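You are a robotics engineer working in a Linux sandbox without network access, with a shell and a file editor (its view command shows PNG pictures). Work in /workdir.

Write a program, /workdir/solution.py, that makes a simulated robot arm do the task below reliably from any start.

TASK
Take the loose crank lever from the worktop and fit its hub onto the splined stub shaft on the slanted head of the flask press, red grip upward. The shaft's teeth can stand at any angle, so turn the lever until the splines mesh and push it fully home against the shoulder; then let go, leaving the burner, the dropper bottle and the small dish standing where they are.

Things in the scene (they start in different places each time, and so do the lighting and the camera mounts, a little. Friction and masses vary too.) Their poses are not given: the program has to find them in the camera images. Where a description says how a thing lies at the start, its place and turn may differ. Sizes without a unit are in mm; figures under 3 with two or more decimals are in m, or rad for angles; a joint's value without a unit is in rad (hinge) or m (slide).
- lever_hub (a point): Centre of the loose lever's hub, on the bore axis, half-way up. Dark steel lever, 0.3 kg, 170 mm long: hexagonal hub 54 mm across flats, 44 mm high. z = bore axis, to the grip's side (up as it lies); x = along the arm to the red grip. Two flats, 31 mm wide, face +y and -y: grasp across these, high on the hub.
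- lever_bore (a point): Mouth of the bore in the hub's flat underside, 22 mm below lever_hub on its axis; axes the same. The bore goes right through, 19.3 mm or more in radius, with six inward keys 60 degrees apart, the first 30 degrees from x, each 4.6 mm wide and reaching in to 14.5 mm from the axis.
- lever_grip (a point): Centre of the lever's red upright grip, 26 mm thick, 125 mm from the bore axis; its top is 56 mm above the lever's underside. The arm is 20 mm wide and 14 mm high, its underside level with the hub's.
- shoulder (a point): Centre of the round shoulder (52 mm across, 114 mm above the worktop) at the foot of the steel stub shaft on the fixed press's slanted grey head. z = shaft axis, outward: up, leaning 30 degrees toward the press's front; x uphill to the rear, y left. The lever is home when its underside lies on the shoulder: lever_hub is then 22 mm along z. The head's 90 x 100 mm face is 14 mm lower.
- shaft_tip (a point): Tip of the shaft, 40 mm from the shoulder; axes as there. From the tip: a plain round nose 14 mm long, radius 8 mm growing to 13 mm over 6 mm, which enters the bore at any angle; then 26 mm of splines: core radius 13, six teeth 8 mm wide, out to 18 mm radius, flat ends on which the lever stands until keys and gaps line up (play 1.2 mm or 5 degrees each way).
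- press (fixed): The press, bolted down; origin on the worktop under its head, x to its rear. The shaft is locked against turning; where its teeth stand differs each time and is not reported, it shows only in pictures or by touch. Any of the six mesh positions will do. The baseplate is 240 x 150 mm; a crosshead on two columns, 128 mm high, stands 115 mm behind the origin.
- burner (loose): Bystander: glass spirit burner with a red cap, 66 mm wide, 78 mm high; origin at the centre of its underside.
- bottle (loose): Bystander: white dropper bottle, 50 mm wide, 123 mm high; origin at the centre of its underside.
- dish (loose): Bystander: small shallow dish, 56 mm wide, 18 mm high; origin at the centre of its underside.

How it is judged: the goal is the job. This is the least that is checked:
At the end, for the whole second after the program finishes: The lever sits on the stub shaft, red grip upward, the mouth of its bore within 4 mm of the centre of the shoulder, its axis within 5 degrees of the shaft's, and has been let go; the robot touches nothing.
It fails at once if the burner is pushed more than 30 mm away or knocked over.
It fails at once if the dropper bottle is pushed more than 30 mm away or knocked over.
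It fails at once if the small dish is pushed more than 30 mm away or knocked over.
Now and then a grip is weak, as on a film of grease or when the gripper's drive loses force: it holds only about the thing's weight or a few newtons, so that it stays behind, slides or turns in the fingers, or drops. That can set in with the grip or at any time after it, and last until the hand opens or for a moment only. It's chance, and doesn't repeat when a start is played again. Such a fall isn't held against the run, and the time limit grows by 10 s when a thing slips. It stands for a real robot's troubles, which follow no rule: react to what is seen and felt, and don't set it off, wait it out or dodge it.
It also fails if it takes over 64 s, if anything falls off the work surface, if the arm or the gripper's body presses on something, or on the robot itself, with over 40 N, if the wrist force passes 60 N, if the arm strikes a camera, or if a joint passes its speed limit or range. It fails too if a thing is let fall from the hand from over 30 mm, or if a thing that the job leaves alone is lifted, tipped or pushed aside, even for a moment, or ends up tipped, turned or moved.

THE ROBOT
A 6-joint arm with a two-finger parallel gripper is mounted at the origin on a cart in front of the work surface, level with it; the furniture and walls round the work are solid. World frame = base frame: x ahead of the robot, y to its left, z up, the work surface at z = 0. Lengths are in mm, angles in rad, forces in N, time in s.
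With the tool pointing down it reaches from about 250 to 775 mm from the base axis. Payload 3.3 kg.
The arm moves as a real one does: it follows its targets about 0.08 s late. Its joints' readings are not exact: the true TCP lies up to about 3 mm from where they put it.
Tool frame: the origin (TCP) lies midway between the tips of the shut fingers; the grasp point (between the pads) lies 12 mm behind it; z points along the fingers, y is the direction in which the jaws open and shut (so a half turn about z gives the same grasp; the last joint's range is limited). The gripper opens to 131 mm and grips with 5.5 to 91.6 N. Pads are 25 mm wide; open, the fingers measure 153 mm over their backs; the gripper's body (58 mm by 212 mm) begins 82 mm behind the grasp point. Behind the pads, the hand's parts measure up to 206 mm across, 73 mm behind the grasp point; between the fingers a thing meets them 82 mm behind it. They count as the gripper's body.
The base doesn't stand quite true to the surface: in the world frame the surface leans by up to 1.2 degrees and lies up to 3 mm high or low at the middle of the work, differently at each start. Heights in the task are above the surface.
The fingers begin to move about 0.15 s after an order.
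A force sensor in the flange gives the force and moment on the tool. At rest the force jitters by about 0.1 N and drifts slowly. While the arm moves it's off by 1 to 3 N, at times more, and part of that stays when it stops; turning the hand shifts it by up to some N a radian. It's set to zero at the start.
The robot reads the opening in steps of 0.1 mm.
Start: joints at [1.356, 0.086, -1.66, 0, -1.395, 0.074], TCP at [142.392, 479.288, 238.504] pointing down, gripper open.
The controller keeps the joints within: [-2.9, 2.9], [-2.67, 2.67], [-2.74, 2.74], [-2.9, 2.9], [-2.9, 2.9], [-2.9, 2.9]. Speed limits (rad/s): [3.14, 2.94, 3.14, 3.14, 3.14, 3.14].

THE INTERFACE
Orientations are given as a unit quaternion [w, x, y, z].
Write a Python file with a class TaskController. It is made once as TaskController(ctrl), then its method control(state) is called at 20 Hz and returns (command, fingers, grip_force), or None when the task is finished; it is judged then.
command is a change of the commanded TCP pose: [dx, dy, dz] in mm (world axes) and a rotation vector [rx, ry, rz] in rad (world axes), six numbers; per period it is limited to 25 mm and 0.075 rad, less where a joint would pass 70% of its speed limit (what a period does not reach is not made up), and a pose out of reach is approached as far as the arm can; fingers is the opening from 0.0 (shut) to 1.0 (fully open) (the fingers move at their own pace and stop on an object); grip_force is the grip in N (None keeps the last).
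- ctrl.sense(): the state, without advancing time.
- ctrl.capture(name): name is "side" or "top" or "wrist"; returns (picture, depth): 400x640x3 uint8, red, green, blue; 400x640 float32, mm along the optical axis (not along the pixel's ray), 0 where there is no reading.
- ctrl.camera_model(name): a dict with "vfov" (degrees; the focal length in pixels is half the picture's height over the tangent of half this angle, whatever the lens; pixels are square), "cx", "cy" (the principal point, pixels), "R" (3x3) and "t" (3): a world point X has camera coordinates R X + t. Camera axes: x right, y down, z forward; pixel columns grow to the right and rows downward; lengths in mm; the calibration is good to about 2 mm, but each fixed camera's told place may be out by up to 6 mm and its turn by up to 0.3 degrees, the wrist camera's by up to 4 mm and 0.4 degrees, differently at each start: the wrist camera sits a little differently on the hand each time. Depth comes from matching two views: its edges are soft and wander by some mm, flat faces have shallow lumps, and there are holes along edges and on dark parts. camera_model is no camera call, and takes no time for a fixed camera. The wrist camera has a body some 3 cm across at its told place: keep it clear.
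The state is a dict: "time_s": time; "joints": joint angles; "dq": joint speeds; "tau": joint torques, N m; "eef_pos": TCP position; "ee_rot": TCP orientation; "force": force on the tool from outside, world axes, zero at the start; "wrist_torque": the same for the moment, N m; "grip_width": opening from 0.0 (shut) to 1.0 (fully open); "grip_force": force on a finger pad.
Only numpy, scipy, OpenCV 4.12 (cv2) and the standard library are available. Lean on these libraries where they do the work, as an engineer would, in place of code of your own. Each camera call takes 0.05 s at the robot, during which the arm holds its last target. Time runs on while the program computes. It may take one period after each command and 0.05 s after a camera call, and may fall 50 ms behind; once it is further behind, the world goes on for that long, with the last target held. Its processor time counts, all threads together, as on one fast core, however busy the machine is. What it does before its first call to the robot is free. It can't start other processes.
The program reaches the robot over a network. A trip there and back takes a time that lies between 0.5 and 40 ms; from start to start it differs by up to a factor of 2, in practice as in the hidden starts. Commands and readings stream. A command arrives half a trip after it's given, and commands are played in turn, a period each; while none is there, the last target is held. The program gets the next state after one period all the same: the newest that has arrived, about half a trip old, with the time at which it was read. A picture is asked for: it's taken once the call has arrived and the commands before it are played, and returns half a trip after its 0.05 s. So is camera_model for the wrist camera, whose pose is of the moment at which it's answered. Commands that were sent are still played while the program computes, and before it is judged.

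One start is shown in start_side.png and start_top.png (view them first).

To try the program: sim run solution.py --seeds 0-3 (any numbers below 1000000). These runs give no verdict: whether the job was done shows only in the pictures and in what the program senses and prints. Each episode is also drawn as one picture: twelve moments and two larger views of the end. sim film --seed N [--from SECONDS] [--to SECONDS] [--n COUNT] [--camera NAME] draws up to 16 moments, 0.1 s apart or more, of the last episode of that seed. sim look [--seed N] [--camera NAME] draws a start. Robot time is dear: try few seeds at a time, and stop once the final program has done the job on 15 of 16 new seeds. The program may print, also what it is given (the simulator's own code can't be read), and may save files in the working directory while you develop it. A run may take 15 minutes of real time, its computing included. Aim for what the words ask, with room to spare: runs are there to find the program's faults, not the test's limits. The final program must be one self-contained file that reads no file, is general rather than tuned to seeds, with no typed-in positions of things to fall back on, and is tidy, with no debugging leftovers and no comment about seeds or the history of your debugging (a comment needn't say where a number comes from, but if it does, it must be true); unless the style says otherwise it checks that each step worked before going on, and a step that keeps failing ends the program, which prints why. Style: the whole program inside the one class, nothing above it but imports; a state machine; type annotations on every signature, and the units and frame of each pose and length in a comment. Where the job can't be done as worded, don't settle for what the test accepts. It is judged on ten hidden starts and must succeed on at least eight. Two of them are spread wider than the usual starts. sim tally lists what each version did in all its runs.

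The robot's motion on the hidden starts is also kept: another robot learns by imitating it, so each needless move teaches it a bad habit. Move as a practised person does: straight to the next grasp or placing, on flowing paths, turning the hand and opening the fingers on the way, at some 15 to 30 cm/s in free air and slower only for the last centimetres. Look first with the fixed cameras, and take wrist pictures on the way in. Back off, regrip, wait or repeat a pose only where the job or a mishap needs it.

View /workdir/start_side.png

View /workdir/start_top.png

```bash
cd /workdir; ls -la; sim --help; sim run --help; sim look --help; sim film --help; nproc; python3 -c "import numpy, scipy, cv2; print(numpy.__version__, scipy.__version__, cv2.__version__)"; pip list 2>/dev/null
```

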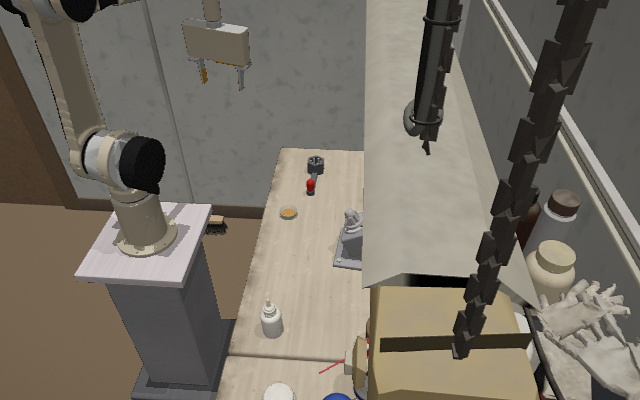

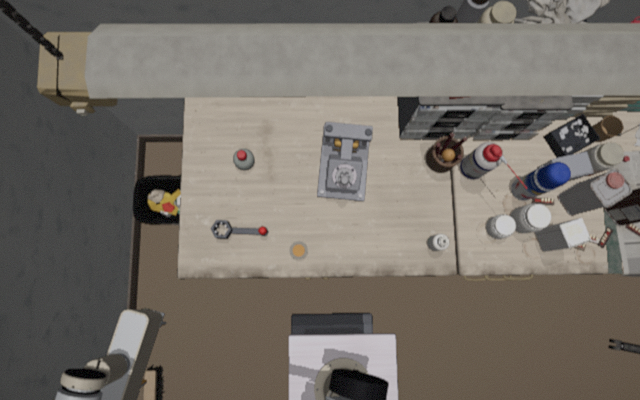

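```text
total 716
drwxr-xr-x  3 agent agent   4096 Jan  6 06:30 .
drwxr-xr-x 23 root  root    4096 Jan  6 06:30 ..
drwxr-xr-x  2 agent agent   4096 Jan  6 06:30 pics
-rw-r--r--  1 agent agent 338663 Jan  1  1970 start_side.png
-rw-r--r--  1 agent agent 379810 Jan  1  1970 start_top.png
usage: sim [-h] {run,look,film,tally} ...

positional arguments:
  {run,look,film,tally}

options:
  -h, --help            show this help message and exit
usage: sim run [-h] [--seeds SEEDS] [--film] program

positional arguments:
  program

options:
  -h, --help     show this help message and exit
  --seeds SEEDS
  --film
usage: sim look [-h] [--seed SEED] [--camera CAMERA]

options:
  -h, --help       show this help message and exit
  --seed SEED
  --camera CAMERA
usage: sim film [-h] [--seed SEED] [--from START] [--to STOP] [--n N]
                [--camera CAMERA]

options:
  -h, --help       show this help message and exit
  --seed SEED
  --from START
  --to STOP
  --n N
  --camera CAMERA
4
2.3.5 1.16.1 4.12.0
```

```bash
cd /workdir; for s in 0 1 2 3 4 5; do sim look --seed $s --camera top; done; sim look --seed 0 --camera wrist; sim look --seed 1; ls pics; sim tally
```

```text
picture: /workdir/pics/look_1.png
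picture: /workdir/pics/look_2.png
picture: /workdir/pics/look_3.png
picture: /workdir/pics/look_4.png
picture: /workdir/pics/look_5.png
picture: /workdir/pics/look_6.png
picture: /workdir/pics/look_7.png
picture: /workdir/pics/look_8.png
look_1.png
look_2.png
look_3.png
look_4.png
look_5.png
look_6.png
look_7.png
look_8.png
no runs yet
```

```bash
cd /workdir; python3 -c "
import cv2,numpy as np
im=[cv2.imread(f'pics/look_{i}.png') for i in range(1,9)]
print([i.shape for i in im])
im=[cv2.resize(i,(640,400)) for i in im]
cv2.imwrite('m.png',np.vstack([np.hstack(im[i:i+2]) for i in range(0,8,2)]))"
```

View /workdir/m.png

```text
[(400, 640, 3), (400, 640, 3), (400, 640, 3), (400, 640, 3), (400, 640, 3), (400, 640, 3), (400, 640, 3), (400, 640, 3)]
```

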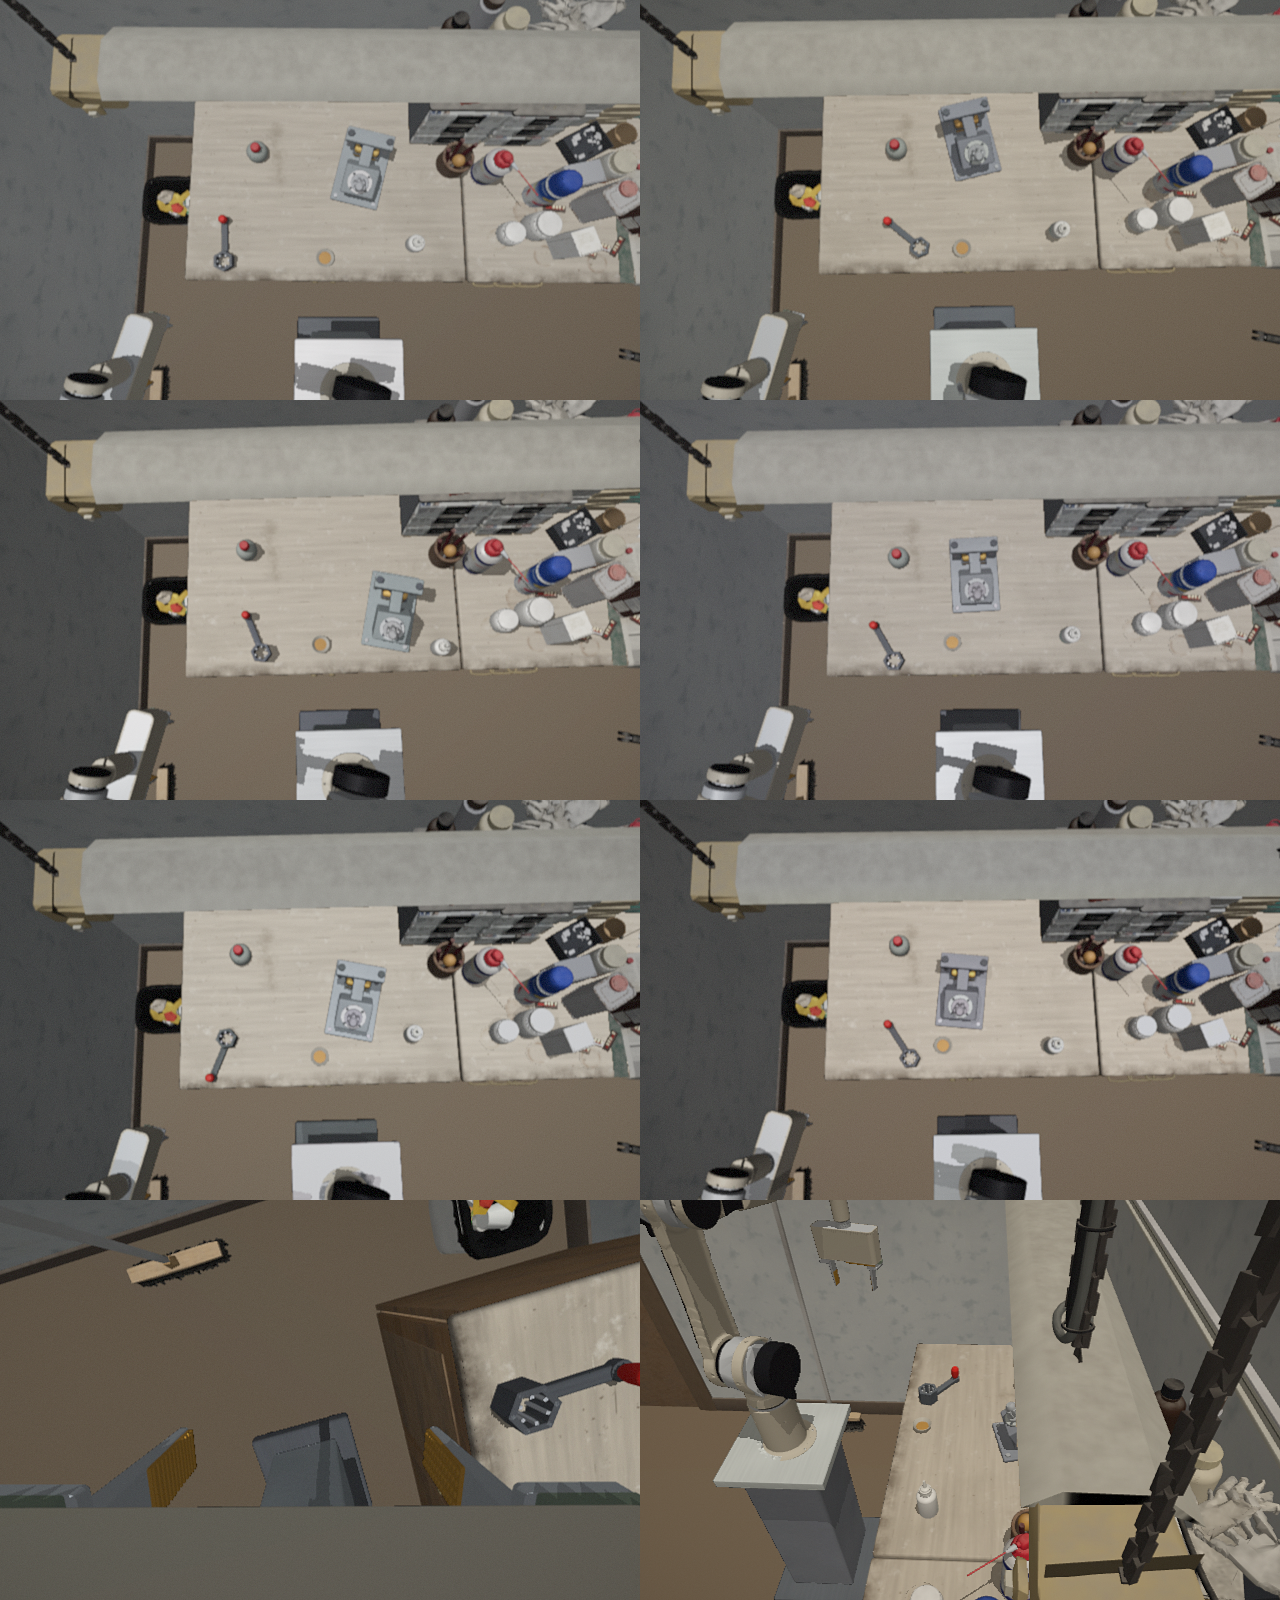

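```bash
cd /workdir; mkdir -p d; cat > probe0.py <<'E'
import numpy as np, pickle, time, os
class TaskController:
    def __init__(s, ctrl):
        s.c=ctrl
    def control(s, st):
        out={'st':st}
        for n in ('top','side','wrist'):
            out[n]=(*s.c.capture(n), s.c.camera_model(n))
            print(n,out[n][2])
        print(st)
        k=len([f for f in os.listdir('/workdir/d') if f.startswith('p0_')])
        pickle.dump(out,open(f'/workdir/d/p0_{int(time.time()*1000)%100000000}.pkl','wb'))
        return None
E
sim run probe0.py --seeds 0-3; ls d
```

```text
seed 0: ran (1.53 s)
  peaks (forces smoothed over 0.04 s; joint_speed as a share of its limit): {'wrist_N': 0.03, 'joint_speed': 0.0}
  printed:
    top {'vfov': 47.37076094988129, 'cx': 317.461257070461, 'cy': 200.99912260740982, 'R': array([[ 2.59048234e-03, -9.99958246e-01, -8.76326367e-03],
           [-9.84007097e-01, -9.88124603e-04, -1.78126520e-01],
           [ 1.78110423e-01,  9.08454725e-03, -9.83968571e-01]]), 't': array([  92.87646296,  560.69583353, 1327.99661903])}
    side {'vfov': 46.451839782776226, 'cx': 327.3093693008639, 'cy': 203.60595279913056, 'R': array([[ 0.99969034,  0.01657006, -0.0185647 ],
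           [-0.00353314, -0.64397377, -0.76503941],
           [-0.02463193,  0.7648681 , -0.64371582]]), 't': array([-527.44803783,  133.66664517, 1341.11291932])}
    wrist {'vfov': 60.89456763866234, 'cx': 319.7429987439984, 'cy': 193.9604953294883, 'R': array([[ 9.58643251e-01, -2.84610461e-01,  4.67444602e-05],
           [-2.75053233e-01, -9.26409753e-01,  2.57119987e-01],
           [-7.31357335e-02, -2.46499198e-01, -9.66379485e-01]]), 't': array([ -7.74782662, 449.66722391, 556.3439262 ])}
    {'time_s': 0.0, 'joints': array([ 1.35598833e+00,  8.64953383e-02, -1.66076525e+00,  1.19304513e-04,
           -1.39519574e+00,  7.39678665e-02]), 'dq': array([ 0.0013679 , -0.00073674, -0.00300321, -0.0010943 , -0.00151715,
           -0.00020462]), 'tau': array([-1.91866941e-02, -2.89880339e+01,  2.29716466e+01, -9.90697324e-01,
           -3.32032841e-02,  2.83970385e-03]), 'eef_pos': array([142.31122081, 479.0838791 , 238.08501878]), 'ee_rot': array([ 2.38765166e-04,  8.01498215e-01,  5.97997008e-01, -3.64587368e-04]), 'force': array([0., 0., 0.]), 'wrist_torque': array([-6.27189659e-05, -8.82475888e-04,  5.33818842e-04]), 'grip_force': 0.0, 'grip_width': 0.9998932764140877}
seed 1: ran (1.57 s, 0.05 s of it while the program computed)
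  peaks (forces smoothed over 0.04 s; joint_speed as a share of its limit): {'wrist_N': 0.02, 'joint_speed': 0.0}
  printed:
    top {'vfov': 47.37076094988129, 'cx': 317.461257070461, 'cy': 200.99912260740982, 'R': array([[-0.01901677, -0.9998056 ,  0.00520746],
           [-0.99026915,  0.01811671, -0.13798115],
           [ 0.13785999, -0.00778074, -0.99042116]]), 't': array([  86.96496346,  526.23096047, 1344.14474161])}
    side {'vfov': 46.451839782776226, 'cx': 327.3093693008639, 'cy': 203.60595279913056, 'R': array([[ 0.99886402,  0.04008704, -0.02576229],
           [ 0.00807793, -0.67526293, -0.73753286],
           [-0.04696183,  0.73648694, -0.67481966]]), 't': array([-531.64132667,  106.30340862, 1367.67485777])}
    wrist {'vfov': 60.89456763866234, 'cx': 319.7429987439984, 'cy': 193.9604953294883, 'R': array([[ 9.58645358e-01, -2.84603366e-01,  4.17460058e-05],
           [-2.75044839e-01, -9.26411124e-01,  2.57124027e-01],
           [-7.31396895e-02, -2.46502237e-01, -9.66378411e-01]]), 't': array([ -7.74603086, 449.66158542, 556.34524299])}
    {'time_s': 0.0, 'joints': array([ 1.35601149e+00,  8.65020813e-02, -1.66078948e+00,  1.09944216e-04,
           -1.39519894e+00,  7.40074874e-02]), 'dq': array([-3.15315741e-04,  3.44590763e-04, -3.05107607e-03, -1.82634931e-05,
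            3.16461815e-03,  2.64775318e-03]), 'tau': array([-3.83358433e-01, -2.22590674e+01,  1.91420040e+01, -1.03824682e+00,
            2.85486077e-02,  6.54122880e-03]), 'eef_pos': array([142.30075527, 479.07500383, 238.07086695]), 'ee_rot': array([ 2.53459640e-04,  8.01502641e-01,  5.97991064e-01, -3.74462064e-04]), 'force': array([0., 0., 0.]), 'wrist_torque': array([0.0102284 , 0.00681854, 0.00385417]), 'grip_force': 0.0, 'grip_width': 0.9998932764140877}
seed 2: ran (1.55 s)
  peaks (forces smoothed over 0.04 s; joint_speed as a share of its limit): {'wrist_N': 0.03, 'joint_speed': 0.0}
  printed:
    top {'vfov': 47.37076094988129, 'cx': 317.461257070461, 'cy': 200.99912260740982, 'R': array([[-0.02898883, -0.99934149, -0.02182284],
           [-0.98371297,  0.03239636, -0.17680289],
           [ 0.17739344,  0.01634211, -0.98400432]]), 't': array([  98.67141205,  541.12615587, 1351.12210869])}
    side {'vfov': 46.451839782776226, 'cx': 327.3093693008639, 'cy': 203.60595279913056, 'R': array([[ 0.99969636,  0.02325224, -0.00815652],
           [ 0.0084718 , -0.63515632, -0.77233715],
           [-0.02313924,  0.77203354, -0.63516044]]), 't': array([-549.90048893,  149.68593533, 1349.30642421])}
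    wrist {'vfov': 60.89456763866234, 'cx': 319.7429987439984, 'cy': 193.9604953294883, 'R': array([[ 9.58642795e-01, -2.84611997e-01,  4.84963868e-05],
           [-2.75054975e-01, -9.26408598e-01,  2.57122287e-01],
           [-7.31351599e-02, -2.46501767e-01, -9.66378874e-01]]), 't': array([ -7.75163484, 449.66864536, 556.34124994])}
    {'time_s': 0.0, 'joints': array([ 1.35602138e+00,  8.65113655e-02, -1.66077858e+00,  1.16156114e-04,
           -1.39520625e+00,  7.40195157e-02]), 'dq': array([-0.0009081 , -0.00133331,  0.00196291,  0.00106867,  0.00093001,
           -0.0020561 ]), 'tau': array([ 6.77785440e-02, -2.91330107e+01,  1.90134038e+01, -9.79036103e-01,
           -4.70924210e-02, -5.07995709e-03]), 'eef_pos': array([142.29429959, 479.07854997, 238.07099892]), 'ee_rot': array([ 2.53017816e-04,  8.01503602e-01,  5.97989773e-01, -3.78609896e-04]), 'force': array([0., 0., 0.]), 'wrist_torque': array([-0.00015702,  0.00148596,  0.00112055]), 'grip_force': 0.0, 'grip_width': 0.9998932764140877}
seed 3: ran (1.57 s)
  peaks (forces smoothed over 0.04 s; joint_speed as a share of its limit): {'wrist_N': 0.02, 'joint_speed': 0.0}
  printed:
    top {'vfov': 47.37076094988129, 'cx': 317.461257070461, 'cy': 200.99912260740982, 'R': array([[-0.01219899, -0.99986809, -0.01072302],
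           [-0.98342464,  0.01393715, -0.18078092],
           [ 0.18090653,  0.00833994, -0.98346493]]), 't': array([  88.89899204,  537.94240009, 1340.69787144])}
    side {'vfov': 46.451839782776226, 'cx': 327.3093693008639, 'cy': 203.60595279913056, 'R': array([[ 0.99861719,  0.03266027,  0.04119489],
           [ 0.05252375, -0.65306717, -0.75547636],
           [ 0.00222897,  0.75659539, -0.65387954]]), 't': array([-549.66206762,   99.1304805 , 1336.35172875])}
    wrist {'vfov': 60.89456763866234, 'cx': 319.7429987439984, 'cy': 193.9604953294883, 'R': array([[ 9.58640647e-01, -2.84619230e-01,  5.54324075e-05],
           [-2.75063721e-01, -9.26406168e-01,  2.57121685e-01],
           [-7.31304232e-02, -2.46502546e-01, -9.66379033e-01]]), 't': array([ -7.7543356 , 449.66623385, 556.3435834 ])}
    {'time_s': 0.0, 'joints': array([ 1.35599839e+00,  8.65063941e-02, -1.66079368e+00,  1.07650298e-04,
           -1.39517236e+00,  7.39995845e-02]), 'dq': array([-0.00122023,  0.00141367,  0.00046611,  0.00152243, -0.00076819,
           -0.00137081]), 'tau': array([ 4.40343359e-01, -2.89719258e+01,  1.90396742e+01, -9.10762728e-01,
           -2.54237545e-02, -1.03442326e-03]), 'eef_pos': array([142.30935173, 479.08009737, 238.06687096]), 'ee_rot': array([ 2.48384112e-04,  8.01504077e-01,  5.97989146e-01, -3.66900964e-04]), 'force': array([0., 0., 0.]), 'wrist_torque': array([-0.00805225,  0.0012612 ,  0.00613843]), 'grip_force': 0.0, 'grip_width': 0.9998932764140877}
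4 run
p0_17160919.pkl
p0_17161266.pkl
p0_17161648.pkl
p0_17161686.pkl
```

```bash
cd /workdir; cat > u.py <<'E'
import numpy as np, cv2, pickle, glob
from scipy.spatial.transform import Rotation as Rot
np.set_printoptions(precision=3,suppress=True,linewidth=160)
def cloud(dep,m):
    f=200/np.tan(np.radians(m['vfov'])/2)
    v,u=np.mgrid[:400,:640]
    P=np.stack([(u-m['cx'])/f*dep,(v-m['cy'])/f*dep,dep],-1)
    return (P-m['t'])@m['R']
def q2R(q): return Rot.from_quat([*q[1:],q[0]]).as_matrix()
def cm(z,lo,hi,valid):
    c=cv2.applyColorMap(np.clip((z-lo)/(hi-lo)*255,0,255).astype(np.uint8),cv2.COLORMAP_TURBO); c[~valid]=0; return c
E
python3 -c "
from u import *
fs=sorted(glob.glob('d/p0*'))
rows=[]
for f in fs[:3]:
    o=pickle.load(open(f,'rb'))
    im,d,m=o['top']; P=cloud(d,m)
    a=np.hstack([im[80:300,170:480,::-1],cm(P[...,2],-20,160,d>0)[80:300,170:480]])
    rows.append(cv2.resize(a,None,fx=2.5,fy=2.5,interpolation=cv2.INTER_NEAREST))
    for n in ('top','side','wrist'): m=o[n][2]; print(n,-m['R'].T@m['t'])
    R=q2R(o['st']['ee_rot']); print(R); print(R.T@(-m['R'].T@m['t']-o['st']['eef_pos'])); print(m['R']@R)
    print(P[[110,110,270,270,60,60],[200,450,200,450,200,450]])
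cv2.imwrite('m.png',np.vstack(rows))
o=pickle.load(open(fs[0],'rb'))
im,d,m=o['wrist']; P=cloud(d,m)
a=np.hstack([im[...,::-1],cm(P[...,2],-20,100,d>0)])
im,d,m=o['side']; P=cloud(d,m)
b=np.hstack([im[...,::-1],cm(P[...,2],-20,900,d>0)])
cv2.imwrite('m2.png',np.vstack([a,b]))
"
```

View /workdir/m.png

View /workdir/m2.png

```text
top [ 314.958   81.362 1407.396]
side [ 560.791 -930.957  955.764]
wrist [171.798 551.509 422.021]
[[ 0.285  0.959 -0.   ]
 [ 0.959 -0.285 -0.001]
 [-0.001 -0.    -1.   ]]
[  77.664    7.63  -184.004]
[[ 0.     1.    -0.   ]
 [-0.967  0.    -0.256]
 [-0.256  0.     0.967]]
[[ 873.882  480.402   -7.189]
 [ 773.418 -262.434  245.598]
 [ 354.736  453.11     0.67 ]
 [ 356.641 -310.869   -3.469]
 [ 669.729  277.992  725.016]
 [ 670.962 -125.899  721.117]]
top [ 287.569   70.209 1416.732]
side [ 540.717 -928.387  971.347]
wrist [171.806 551.507 422.02 ]
[[ 0.285  0.959 -0.   ]
 [ 0.959 -0.285 -0.001]
 [-0.001 -0.    -1.   ]]
[  77.665    7.639 -184.023]
[[ 0.     1.    -0.   ]
 [-0.967  0.    -0.256]
 [-0.256  0.     0.967]]
[[ 855.255  462.995    6.786]
 [ 741.552 -276.198  261.857]
 [ 337.314  448.832   -7.188]
 [ 287.569   70.209 1416.732]
 [ 653.313  266.219  723.878]
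 [ 648.064 -144.395  719.932]]
top [ 337.46    87.873 1403.426]
side [ 594.407 -914.18   987.64 ]
wrist [171.794 551.507 422.022]
[[ 0.285  0.959 -0.   ]
 [ 0.959 -0.285 -0.001]
 [-0.001 -0.    -1.   ]]
[  77.666    7.634 -184.021]
[[ 0.     1.    -0.   ]
 [-0.967  0.    -0.256]
 [-0.256  0.     0.967]]
[[ 835.911  448.354   -8.462]
 [ 742.49  -282.863  223.409]
 [ 327.532  440.558  -10.774]
 [ 337.46    87.873 1403.426]
 [ 662.44   264.617  716.498]
 [ 655.952 -132.909  716.28 ]]
```

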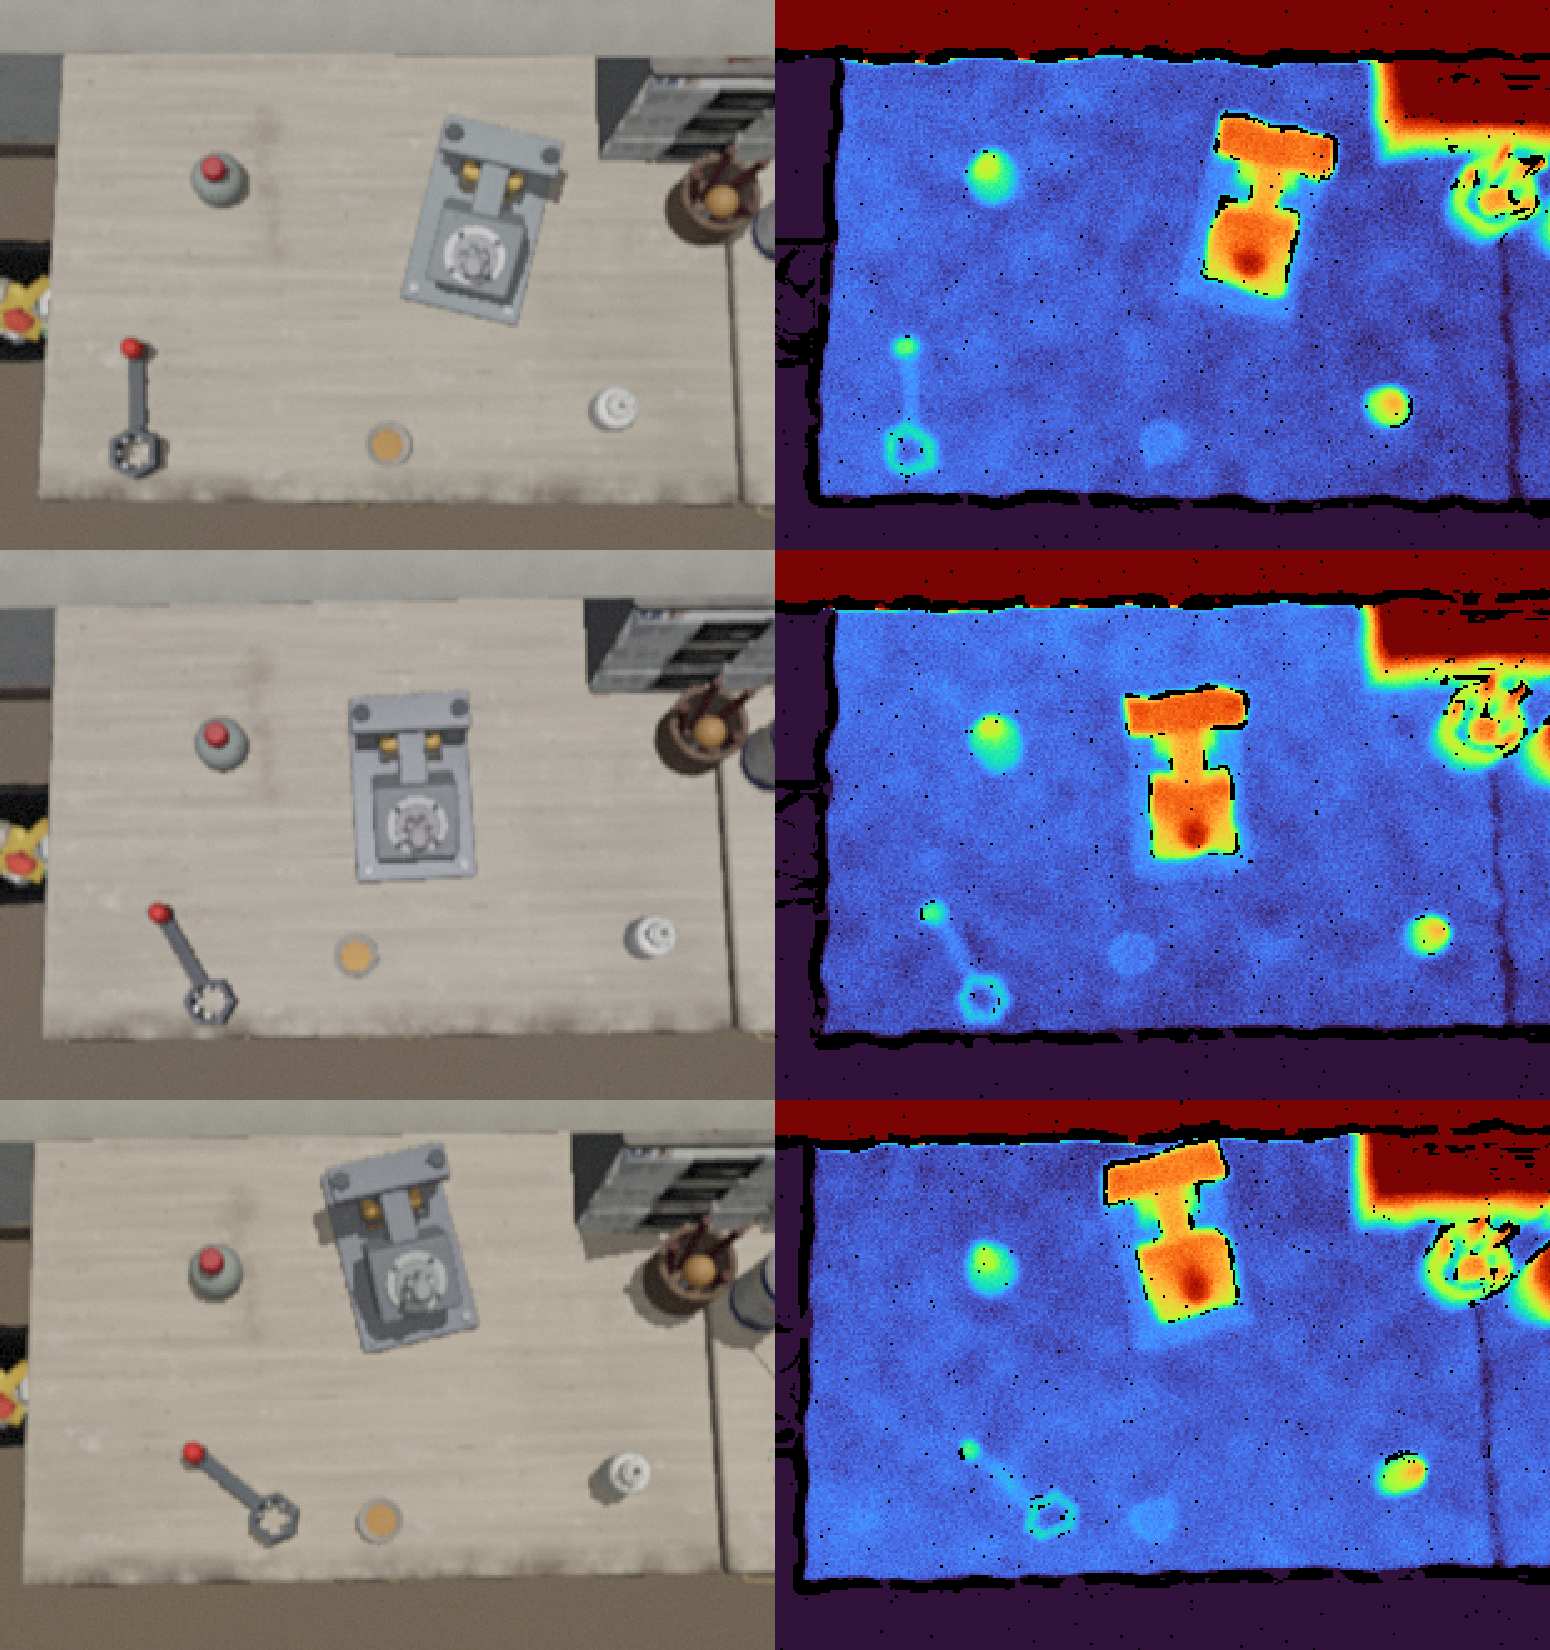

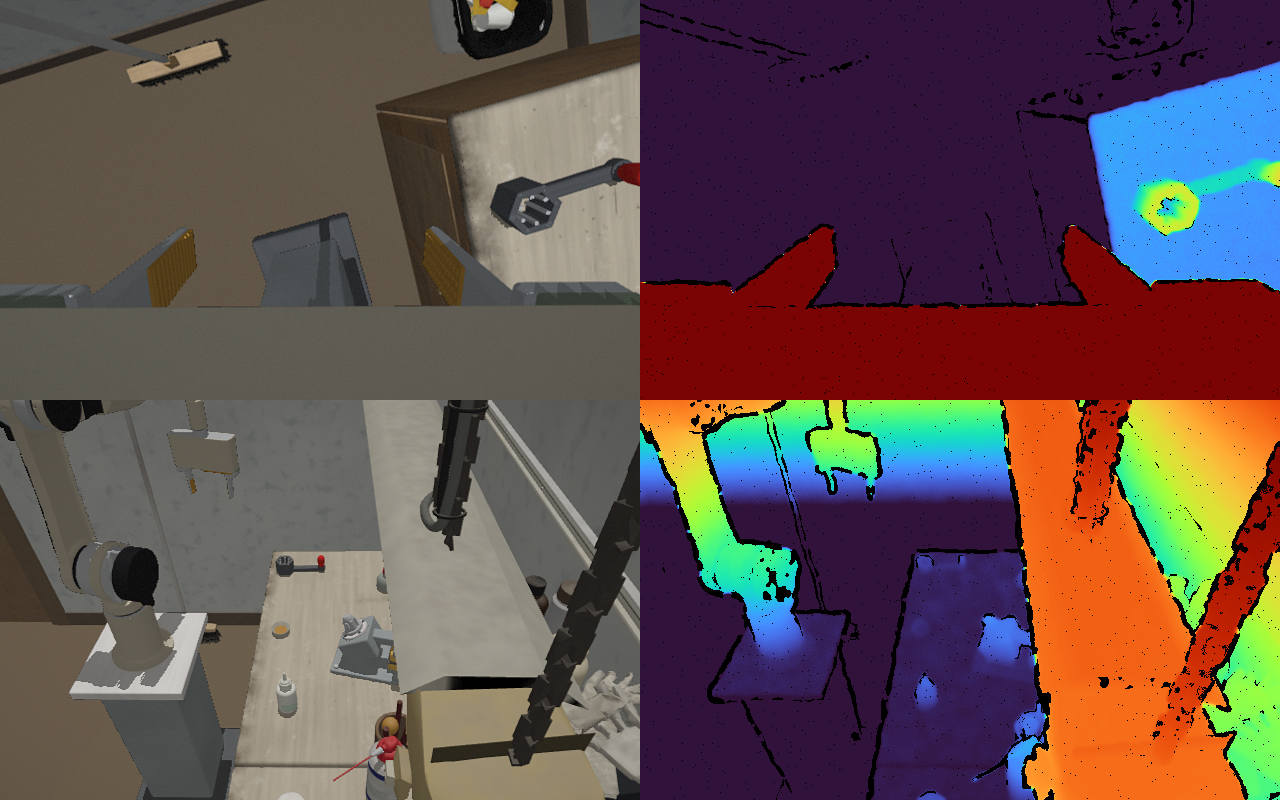

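```bash
cd /workdir; cat > coarse.py <<'E'
import numpy as np, cv2
from scipy import optimize, ndimage
def cloud(dep,m):
    f=200/np.tan(np.radians(m['vfov'])/2)
    v,u=np.mgrid[:400,:640]
    P=np.stack([(u-m['cx'])/f*dep,(v-m['cy'])/f*dep,dep],-1)
    return (P-m['t'])@m['R']
def proj(X,m):
    f=200/np.tan(np.radians(m['vfov'])/2)
    c=X@m['R'].T+m['t']; return c[...,:2]/c[...,2:]*f+[m['cx'],m['cy']], c[...,2]
def coarse(im,d,m):
    P=cloud(d,m); ok=d>0
    r=np.hypot(P[...,0],P[...,1])
    sel=ok&(abs(P[...,2])<25)&(P[...,0]>250)&(r<850)
    Q=P[sel][::5]; A=np.c_[Q[:,:2],np.ones(len(Q))]; w=np.ones(len(Q),bool)
    for tol in (12,7,5,5):
        pl=np.linalg.lstsq(A[w],Q[w,2],rcond=None)[0]; w=abs(A@pl-Q[:,2])<tol
    H=P[...,2]-P[...,:2]@pl[:2]-pl[2]
    Hn=np.where(ok,H,np.nan)
    def look(X):
        X=X.copy(); X[...,2]+=X[...,:2]@pl[:2]+pl[2]
        uv,_=proj(X,m); u=np.clip(np.rint(uv[...,0]).astype(int),0,639); v=np.clip(np.rint(uv[...,1]).astype(int),0,399)
        return Hn[v,u]
    def place(M,x,y,a):
        x,y,a=[np.asarray(k,float)[...,None] for k in (x,y,a)]
        c,s=np.cos(a),np.sin(a)
        X=x+c*M[:,0]-s*M[:,1]; Y=y+s*M[:,0]+c*M[:,1]
        return np.stack([X,Y,np.broadcast_to(M[:,2],X.shape)],-1)
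    f=im.astype(float); red=(f[...,0]>1.8*f[...,1])&(f[...,0]>1.8*f[...,2])&(f[...,0]>60)&ok&(H>10)&(H<70)&(P[...,0]>250)
    n,lab,st,cen=cv2.connectedComponentsWithStats(red.astype(np.uint8))
    t=np.linspace(0,2*np.pi,12,endpoint=False)
    M=np.array([(-125+23*np.cos(a),23*np.sin(a),40) for a in t]+[(-125+42*np.cos(a),42*np.sin(a),0) for a in t[1:]]+[(-x,0,13) for x in range(25,90,10)]+[(0,0,50)])
    best=None
    for i in range(1,n):
        if st[i,4]<10: continue
        g=P[lab==i].mean(0)
        xs,ys,an=np.meshgrid(g[0]+np.arange(-6,7,3),g[1]+np.arange(-6,7,3),np.radians(np.arange(0,360,1.5)))
        e=np.nanmean(np.minimum(abs(look(place(M,xs,ys,an))-M[:,2]),25),-1)
        k=np.nanargmin(e); c=(e.flat[k],xs.flat[k],ys.flat[k],an.flat[k])
        if best is None or c<best: best=c
    e,x,y,a=best; lever=np.array([x-125*np.cos(a),y-125*np.sin(a),a]); 
    M=[(x*.866,y,114-14*.866+x*.5) for x in (-35,0,35) for y in (-38,38)]
    M=[(x+7,y,z) for x,y,z in M]+[(-17,0,142),(0,0,125)]+[(115,y,128) for y in range(-55,56,22)]+[(x,y,10) for x in (-30,10,50,80) for y in (-66,66)]+[(-55,y,10) for y in (-30,0,30)]
    M=np.array(M,float)
    hs=cv2.medianBlur(np.where(ok,H,0).astype(np.float32),3)
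    pk=(hs==ndimage.maximum_filter(hs,11))&(hs>125)&(hs<165)&(P[...,0]>250)&(r<850)&ok
    best=None
    for g in P[pk]:
        an=np.radians(np.arange(0,360,4.)); 
        e=np.nanmean(np.minimum(abs(look(place(M,g[0]+17*np.cos(an),g[1]+17*np.sin(an),an))-M[:,2]),30),-1)
        k=np.nanargmin(e); c=(e[k],g[0]+17*np.cos(an[k]),g[1]+17*np.sin(an[k]),an[k])
        if best is None or c<best: best=c
    e2,x,y,a=best
    xs,ys,an=np.meshgrid(x+np.arange(-8,9,2),y+np.arange(-8,9,2),a+np.radians(np.arange(-6,7,1)))
    ee=np.nanmean(np.minimum(abs(look(place(M,xs,ys,an))-M[:,2]),30),-1); k=np.nanargmin(ee)
    return pl,lever,np.array([xs.flat[k],ys.flat[k],an.flat[k]]),(e if np.isscalar(e) else 0,e2,ee.flat[k])
E
python3 -c "
from u import *; import coarse
for f in sorted(glob.glob('d/p0*')):
    o=pickle.load(open(f,'rb')); print(coarse.coarse(*o['top']))
    im,d,m=o['side']; P=cloud(d,m); s=(d>0)&(P[...,2]>400)&(P[...,0]>450)&(P[...,0]<800)&(abs(P[...,1])<400); print(P[s].min(0))
"
(cat coarse.py; cat <<'E'
import pickle,time
from scipy.spatial.transform import Rotation as Rot
def q2R(q): return Rot.from_quat([*q[1:],q[0]]).as_matrix()
def down(a): return np.array([[np.cos(a),np.sin(a),0],[np.sin(a),-np.cos(a),0],[0,0,-1]])
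class TaskController:
    def __init__(s, ctrl):
        s.c=ctrl; s.g=s.run(); s.log=[]; s.pics=[]; s.f=1.0
    def control(s, st):
        s.st=st; s.log.append((st,getattr(s,'p',None),getattr(s,'R',None)))
        try: return next(s.g)
        except StopIteration:
            pickle.dump((s.log,s.pics,s.info),open(f'/workdir/d/p1_{int(s.info[1][0])}.pkl','wb')); return None
    def snap(s,tag):
        t0=s.c.sense()['time_s']; m0=s.c.camera_model('wrist'); t1=s.c.sense()['time_s']
        im,d=s.c.capture('wrist'); t2=s.c.sense()['time_s']; m=s.c.camera_model('wrist'); st=s.c.sense()
        print(tag,t0,t1,t2,st['time_s']); s.pics.append((tag,im,d,m,st,m0))
    def move(s,p,R,T,wait=6):
        n=int(T*20); p0,R0=s.p.copy(),s.R.copy(); rv=Rot.from_matrix(R@R0.T).as_rotvec(); l=0
        for i in range(1,n+1):
            x=i/n; k=x**3*(10-15*x+6*x*x); 
            s.p=p0+k*(p-p0); s.R=Rot.from_rotvec(k*rv).as_matrix()@R0
            yield np.r_[(k-l)*(p-p0),(k-l)*rv],s.f,70
            l=k
        for i in range(wait): yield np.zeros(6),s.f,70
    def run(s):
        s.p=s.st['eef_pos'].copy(); s.R=q2R(s.st['ee_rot'])
        top=(*s.c.capture('top'),s.c.camera_model('top'))
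        pl,lv,pr,_=coarse(*top); s.info=(pl,lv,pr,top); print(pl,lv,pr)
        a=lv[2]; rad=np.arctan2(lv[1],lv[0])
        if np.cos(a-rad)<0: a+=np.pi
        z0=pl@[lv[0],lv[1],1]
        s.f=0.7
        yield from s.move(np.array([lv[0],lv[1],z0+170]),down(a),2.5); s.snap('l170')
        yield from s.move(np.array([lv[0],lv[1],z0+100]),down(a),.8); s.snap('l100')
        yield from s.move(np.array([lv[0],lv[1],z0+70]),down(a),.6); s.snap('l70')
        yield from s.move(np.array([lv[0],lv[1],z0+20]),down(a),1); s.snap('l20')
        s.f=0
        yield from s.move(s.p,s.R,1); s.snap('shut')
        yield from s.move(s.p+[0,0,200],s.R,1.5); s.snap('held')
        sh=np.array([pr[0],pr[1],pl@[pr[0],pr[1],1]+114])
        Rp=Rot.from_euler('ZY',[pr[2],-np.pi/6]).as_matrix()
        Rt=Rp@down(0)
        yield from s.move(sh+Rp@[-50,0,150],Rt,3); s.snap('a')
        yield from s.move(sh+Rp@[-60,0,100],Rt,1); s.snap('b')
        yield from s.move(sh+Rp@[0,60,100],Rt,1); s.snap('c')
        yield from s.move(sh+Rp@[-30,60,80],Rt,1); s.snap('d')
        yield from s.move(sh+Rp@[0,0,80],Rt,1); s.snap('e')
        yield from s.move(sh+Rp@[0,60,110],Rp@down(.8),1.5); s.snap('f')
        yield from s.move(sh+Rp@[-30,60,110],Rp@down(-.8),2.5); s.snap('g')
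E
) > probe1.py; sim run probe1.py --seeds 0-1
```

```text
(array([-0.   ,  0.01 , -2.371]), array([384.385, 377.581,   0.   ]), array([614.   , -25.857,   6.004]), (0, np.float64(6.122437282050023), np.float64(4.295892190976847)))
[ 605.371 -399.948  403.284]
(array([  0.021,   0.001, -12.474]), array([366.171, 279.227,   0.497]), array([568.113,  24.299,   0.07 ]), (0, np.float64(5.144015436062188), np.float64(3.830086387018453)))
[ 594.782 -399.997  410.368]
(array([-0.018,  0.002, 10.062]), array([396.024, 195.053,   0.916]), array([670.35 ,  14.612,   0.209]), (0, np.float64(7.956655638753483), np.float64(4.715216901760558)))
[ 621.091 -399.992  425.931]
(array([ 0.006,  0.016, -3.808]), array([396.27 , 261.826,   0.314]), array([ 449.695, -136.257,    6.144]), (0, np.float64(7.824699742131698), np.float64(4.349226032495284)))
[ 604.461 -399.94   411.988]
seed 0: ran (25.42 s, 0.18 s of it while the program computed)
  peaks (forces smoothed over 0.04 s; joint_speed as a share of its limit): {'wrist_N': 4.15, 'joint_speed': 0.39}
  printed:
    [-2.14344959e-04  1.04769297e-02 -2.37107237e+00] [384.38540474 377.58136896   0.        ] [614.00032079 -25.85685832   6.00393263]
    l170 2.9583 2.9833 3.0583 3.075
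    l100 4.175 4.2 4.2667 4.2917
    l70 5.1917 5.225 5.2917 5.3167
    l20 6.6167 6.6417 6.7167 6.7333
    shut 8.0333 8.0583 8.125 8.15
    held 9.95 9.9833 10.05 10.075
    a 13.375 13.4 13.475 13.4917
    b 14.7917 14.8167 14.8917 14.9083
    c 16.2083 16.2417 16.3083 16.3333
    d 17.6333 17.6583 17.7333 17.75
    e 19.05 19.075 19.15 19.1667
    f 20.9667 21.0 21.0667 21.0917
    g 23.8917 23.9167 23.9917 24.0167
seed 1: ran (25.16 s, 0.07 s of it while the program computed)
  peaks (forces smoothed over 0.04 s; joint_speed as a share of its limit): {'wrist_N': 4.4, 'joint_speed': 0.38}
  printed:
    [-1.81890737e-02  2.48631249e-03  1.00620899e+01] [396.02408877 195.05293225   0.91629786] [6.70350489e+02 1.46122139e+01 2.09439510e-01]
    l170 2.9333 2.9583 3.025 3.0417
    l100 4.1417 4.1667 4.2333 4.25
    l70 5.15 5.175 5.2417 5.2667
    l20 6.5667 6.5833 6.65 6.675
    shut 7.975 7.9917 8.0583 8.0833
    held 9.8833 9.9 9.9667 9.9917
    a 13.2917 13.3083 13.375 13.4
    b 14.7 14.7167 14.7833 14.8083
    c 16.1083 16.125 16.1917 16.2167
    d 17.5167 17.5333 17.6083 17.625
    e 18.925 18.9417 19.0167 19.0333
    f 20.8333 20.85 20.925 20.9417
    g 23.7417 23.7583 23.8333 23.85
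seed 0 drawn, picture: /workdir/pics/film_6_0.png
seed 1 drawn, picture: /workdir/pics/film_6_1.png
2 run
```

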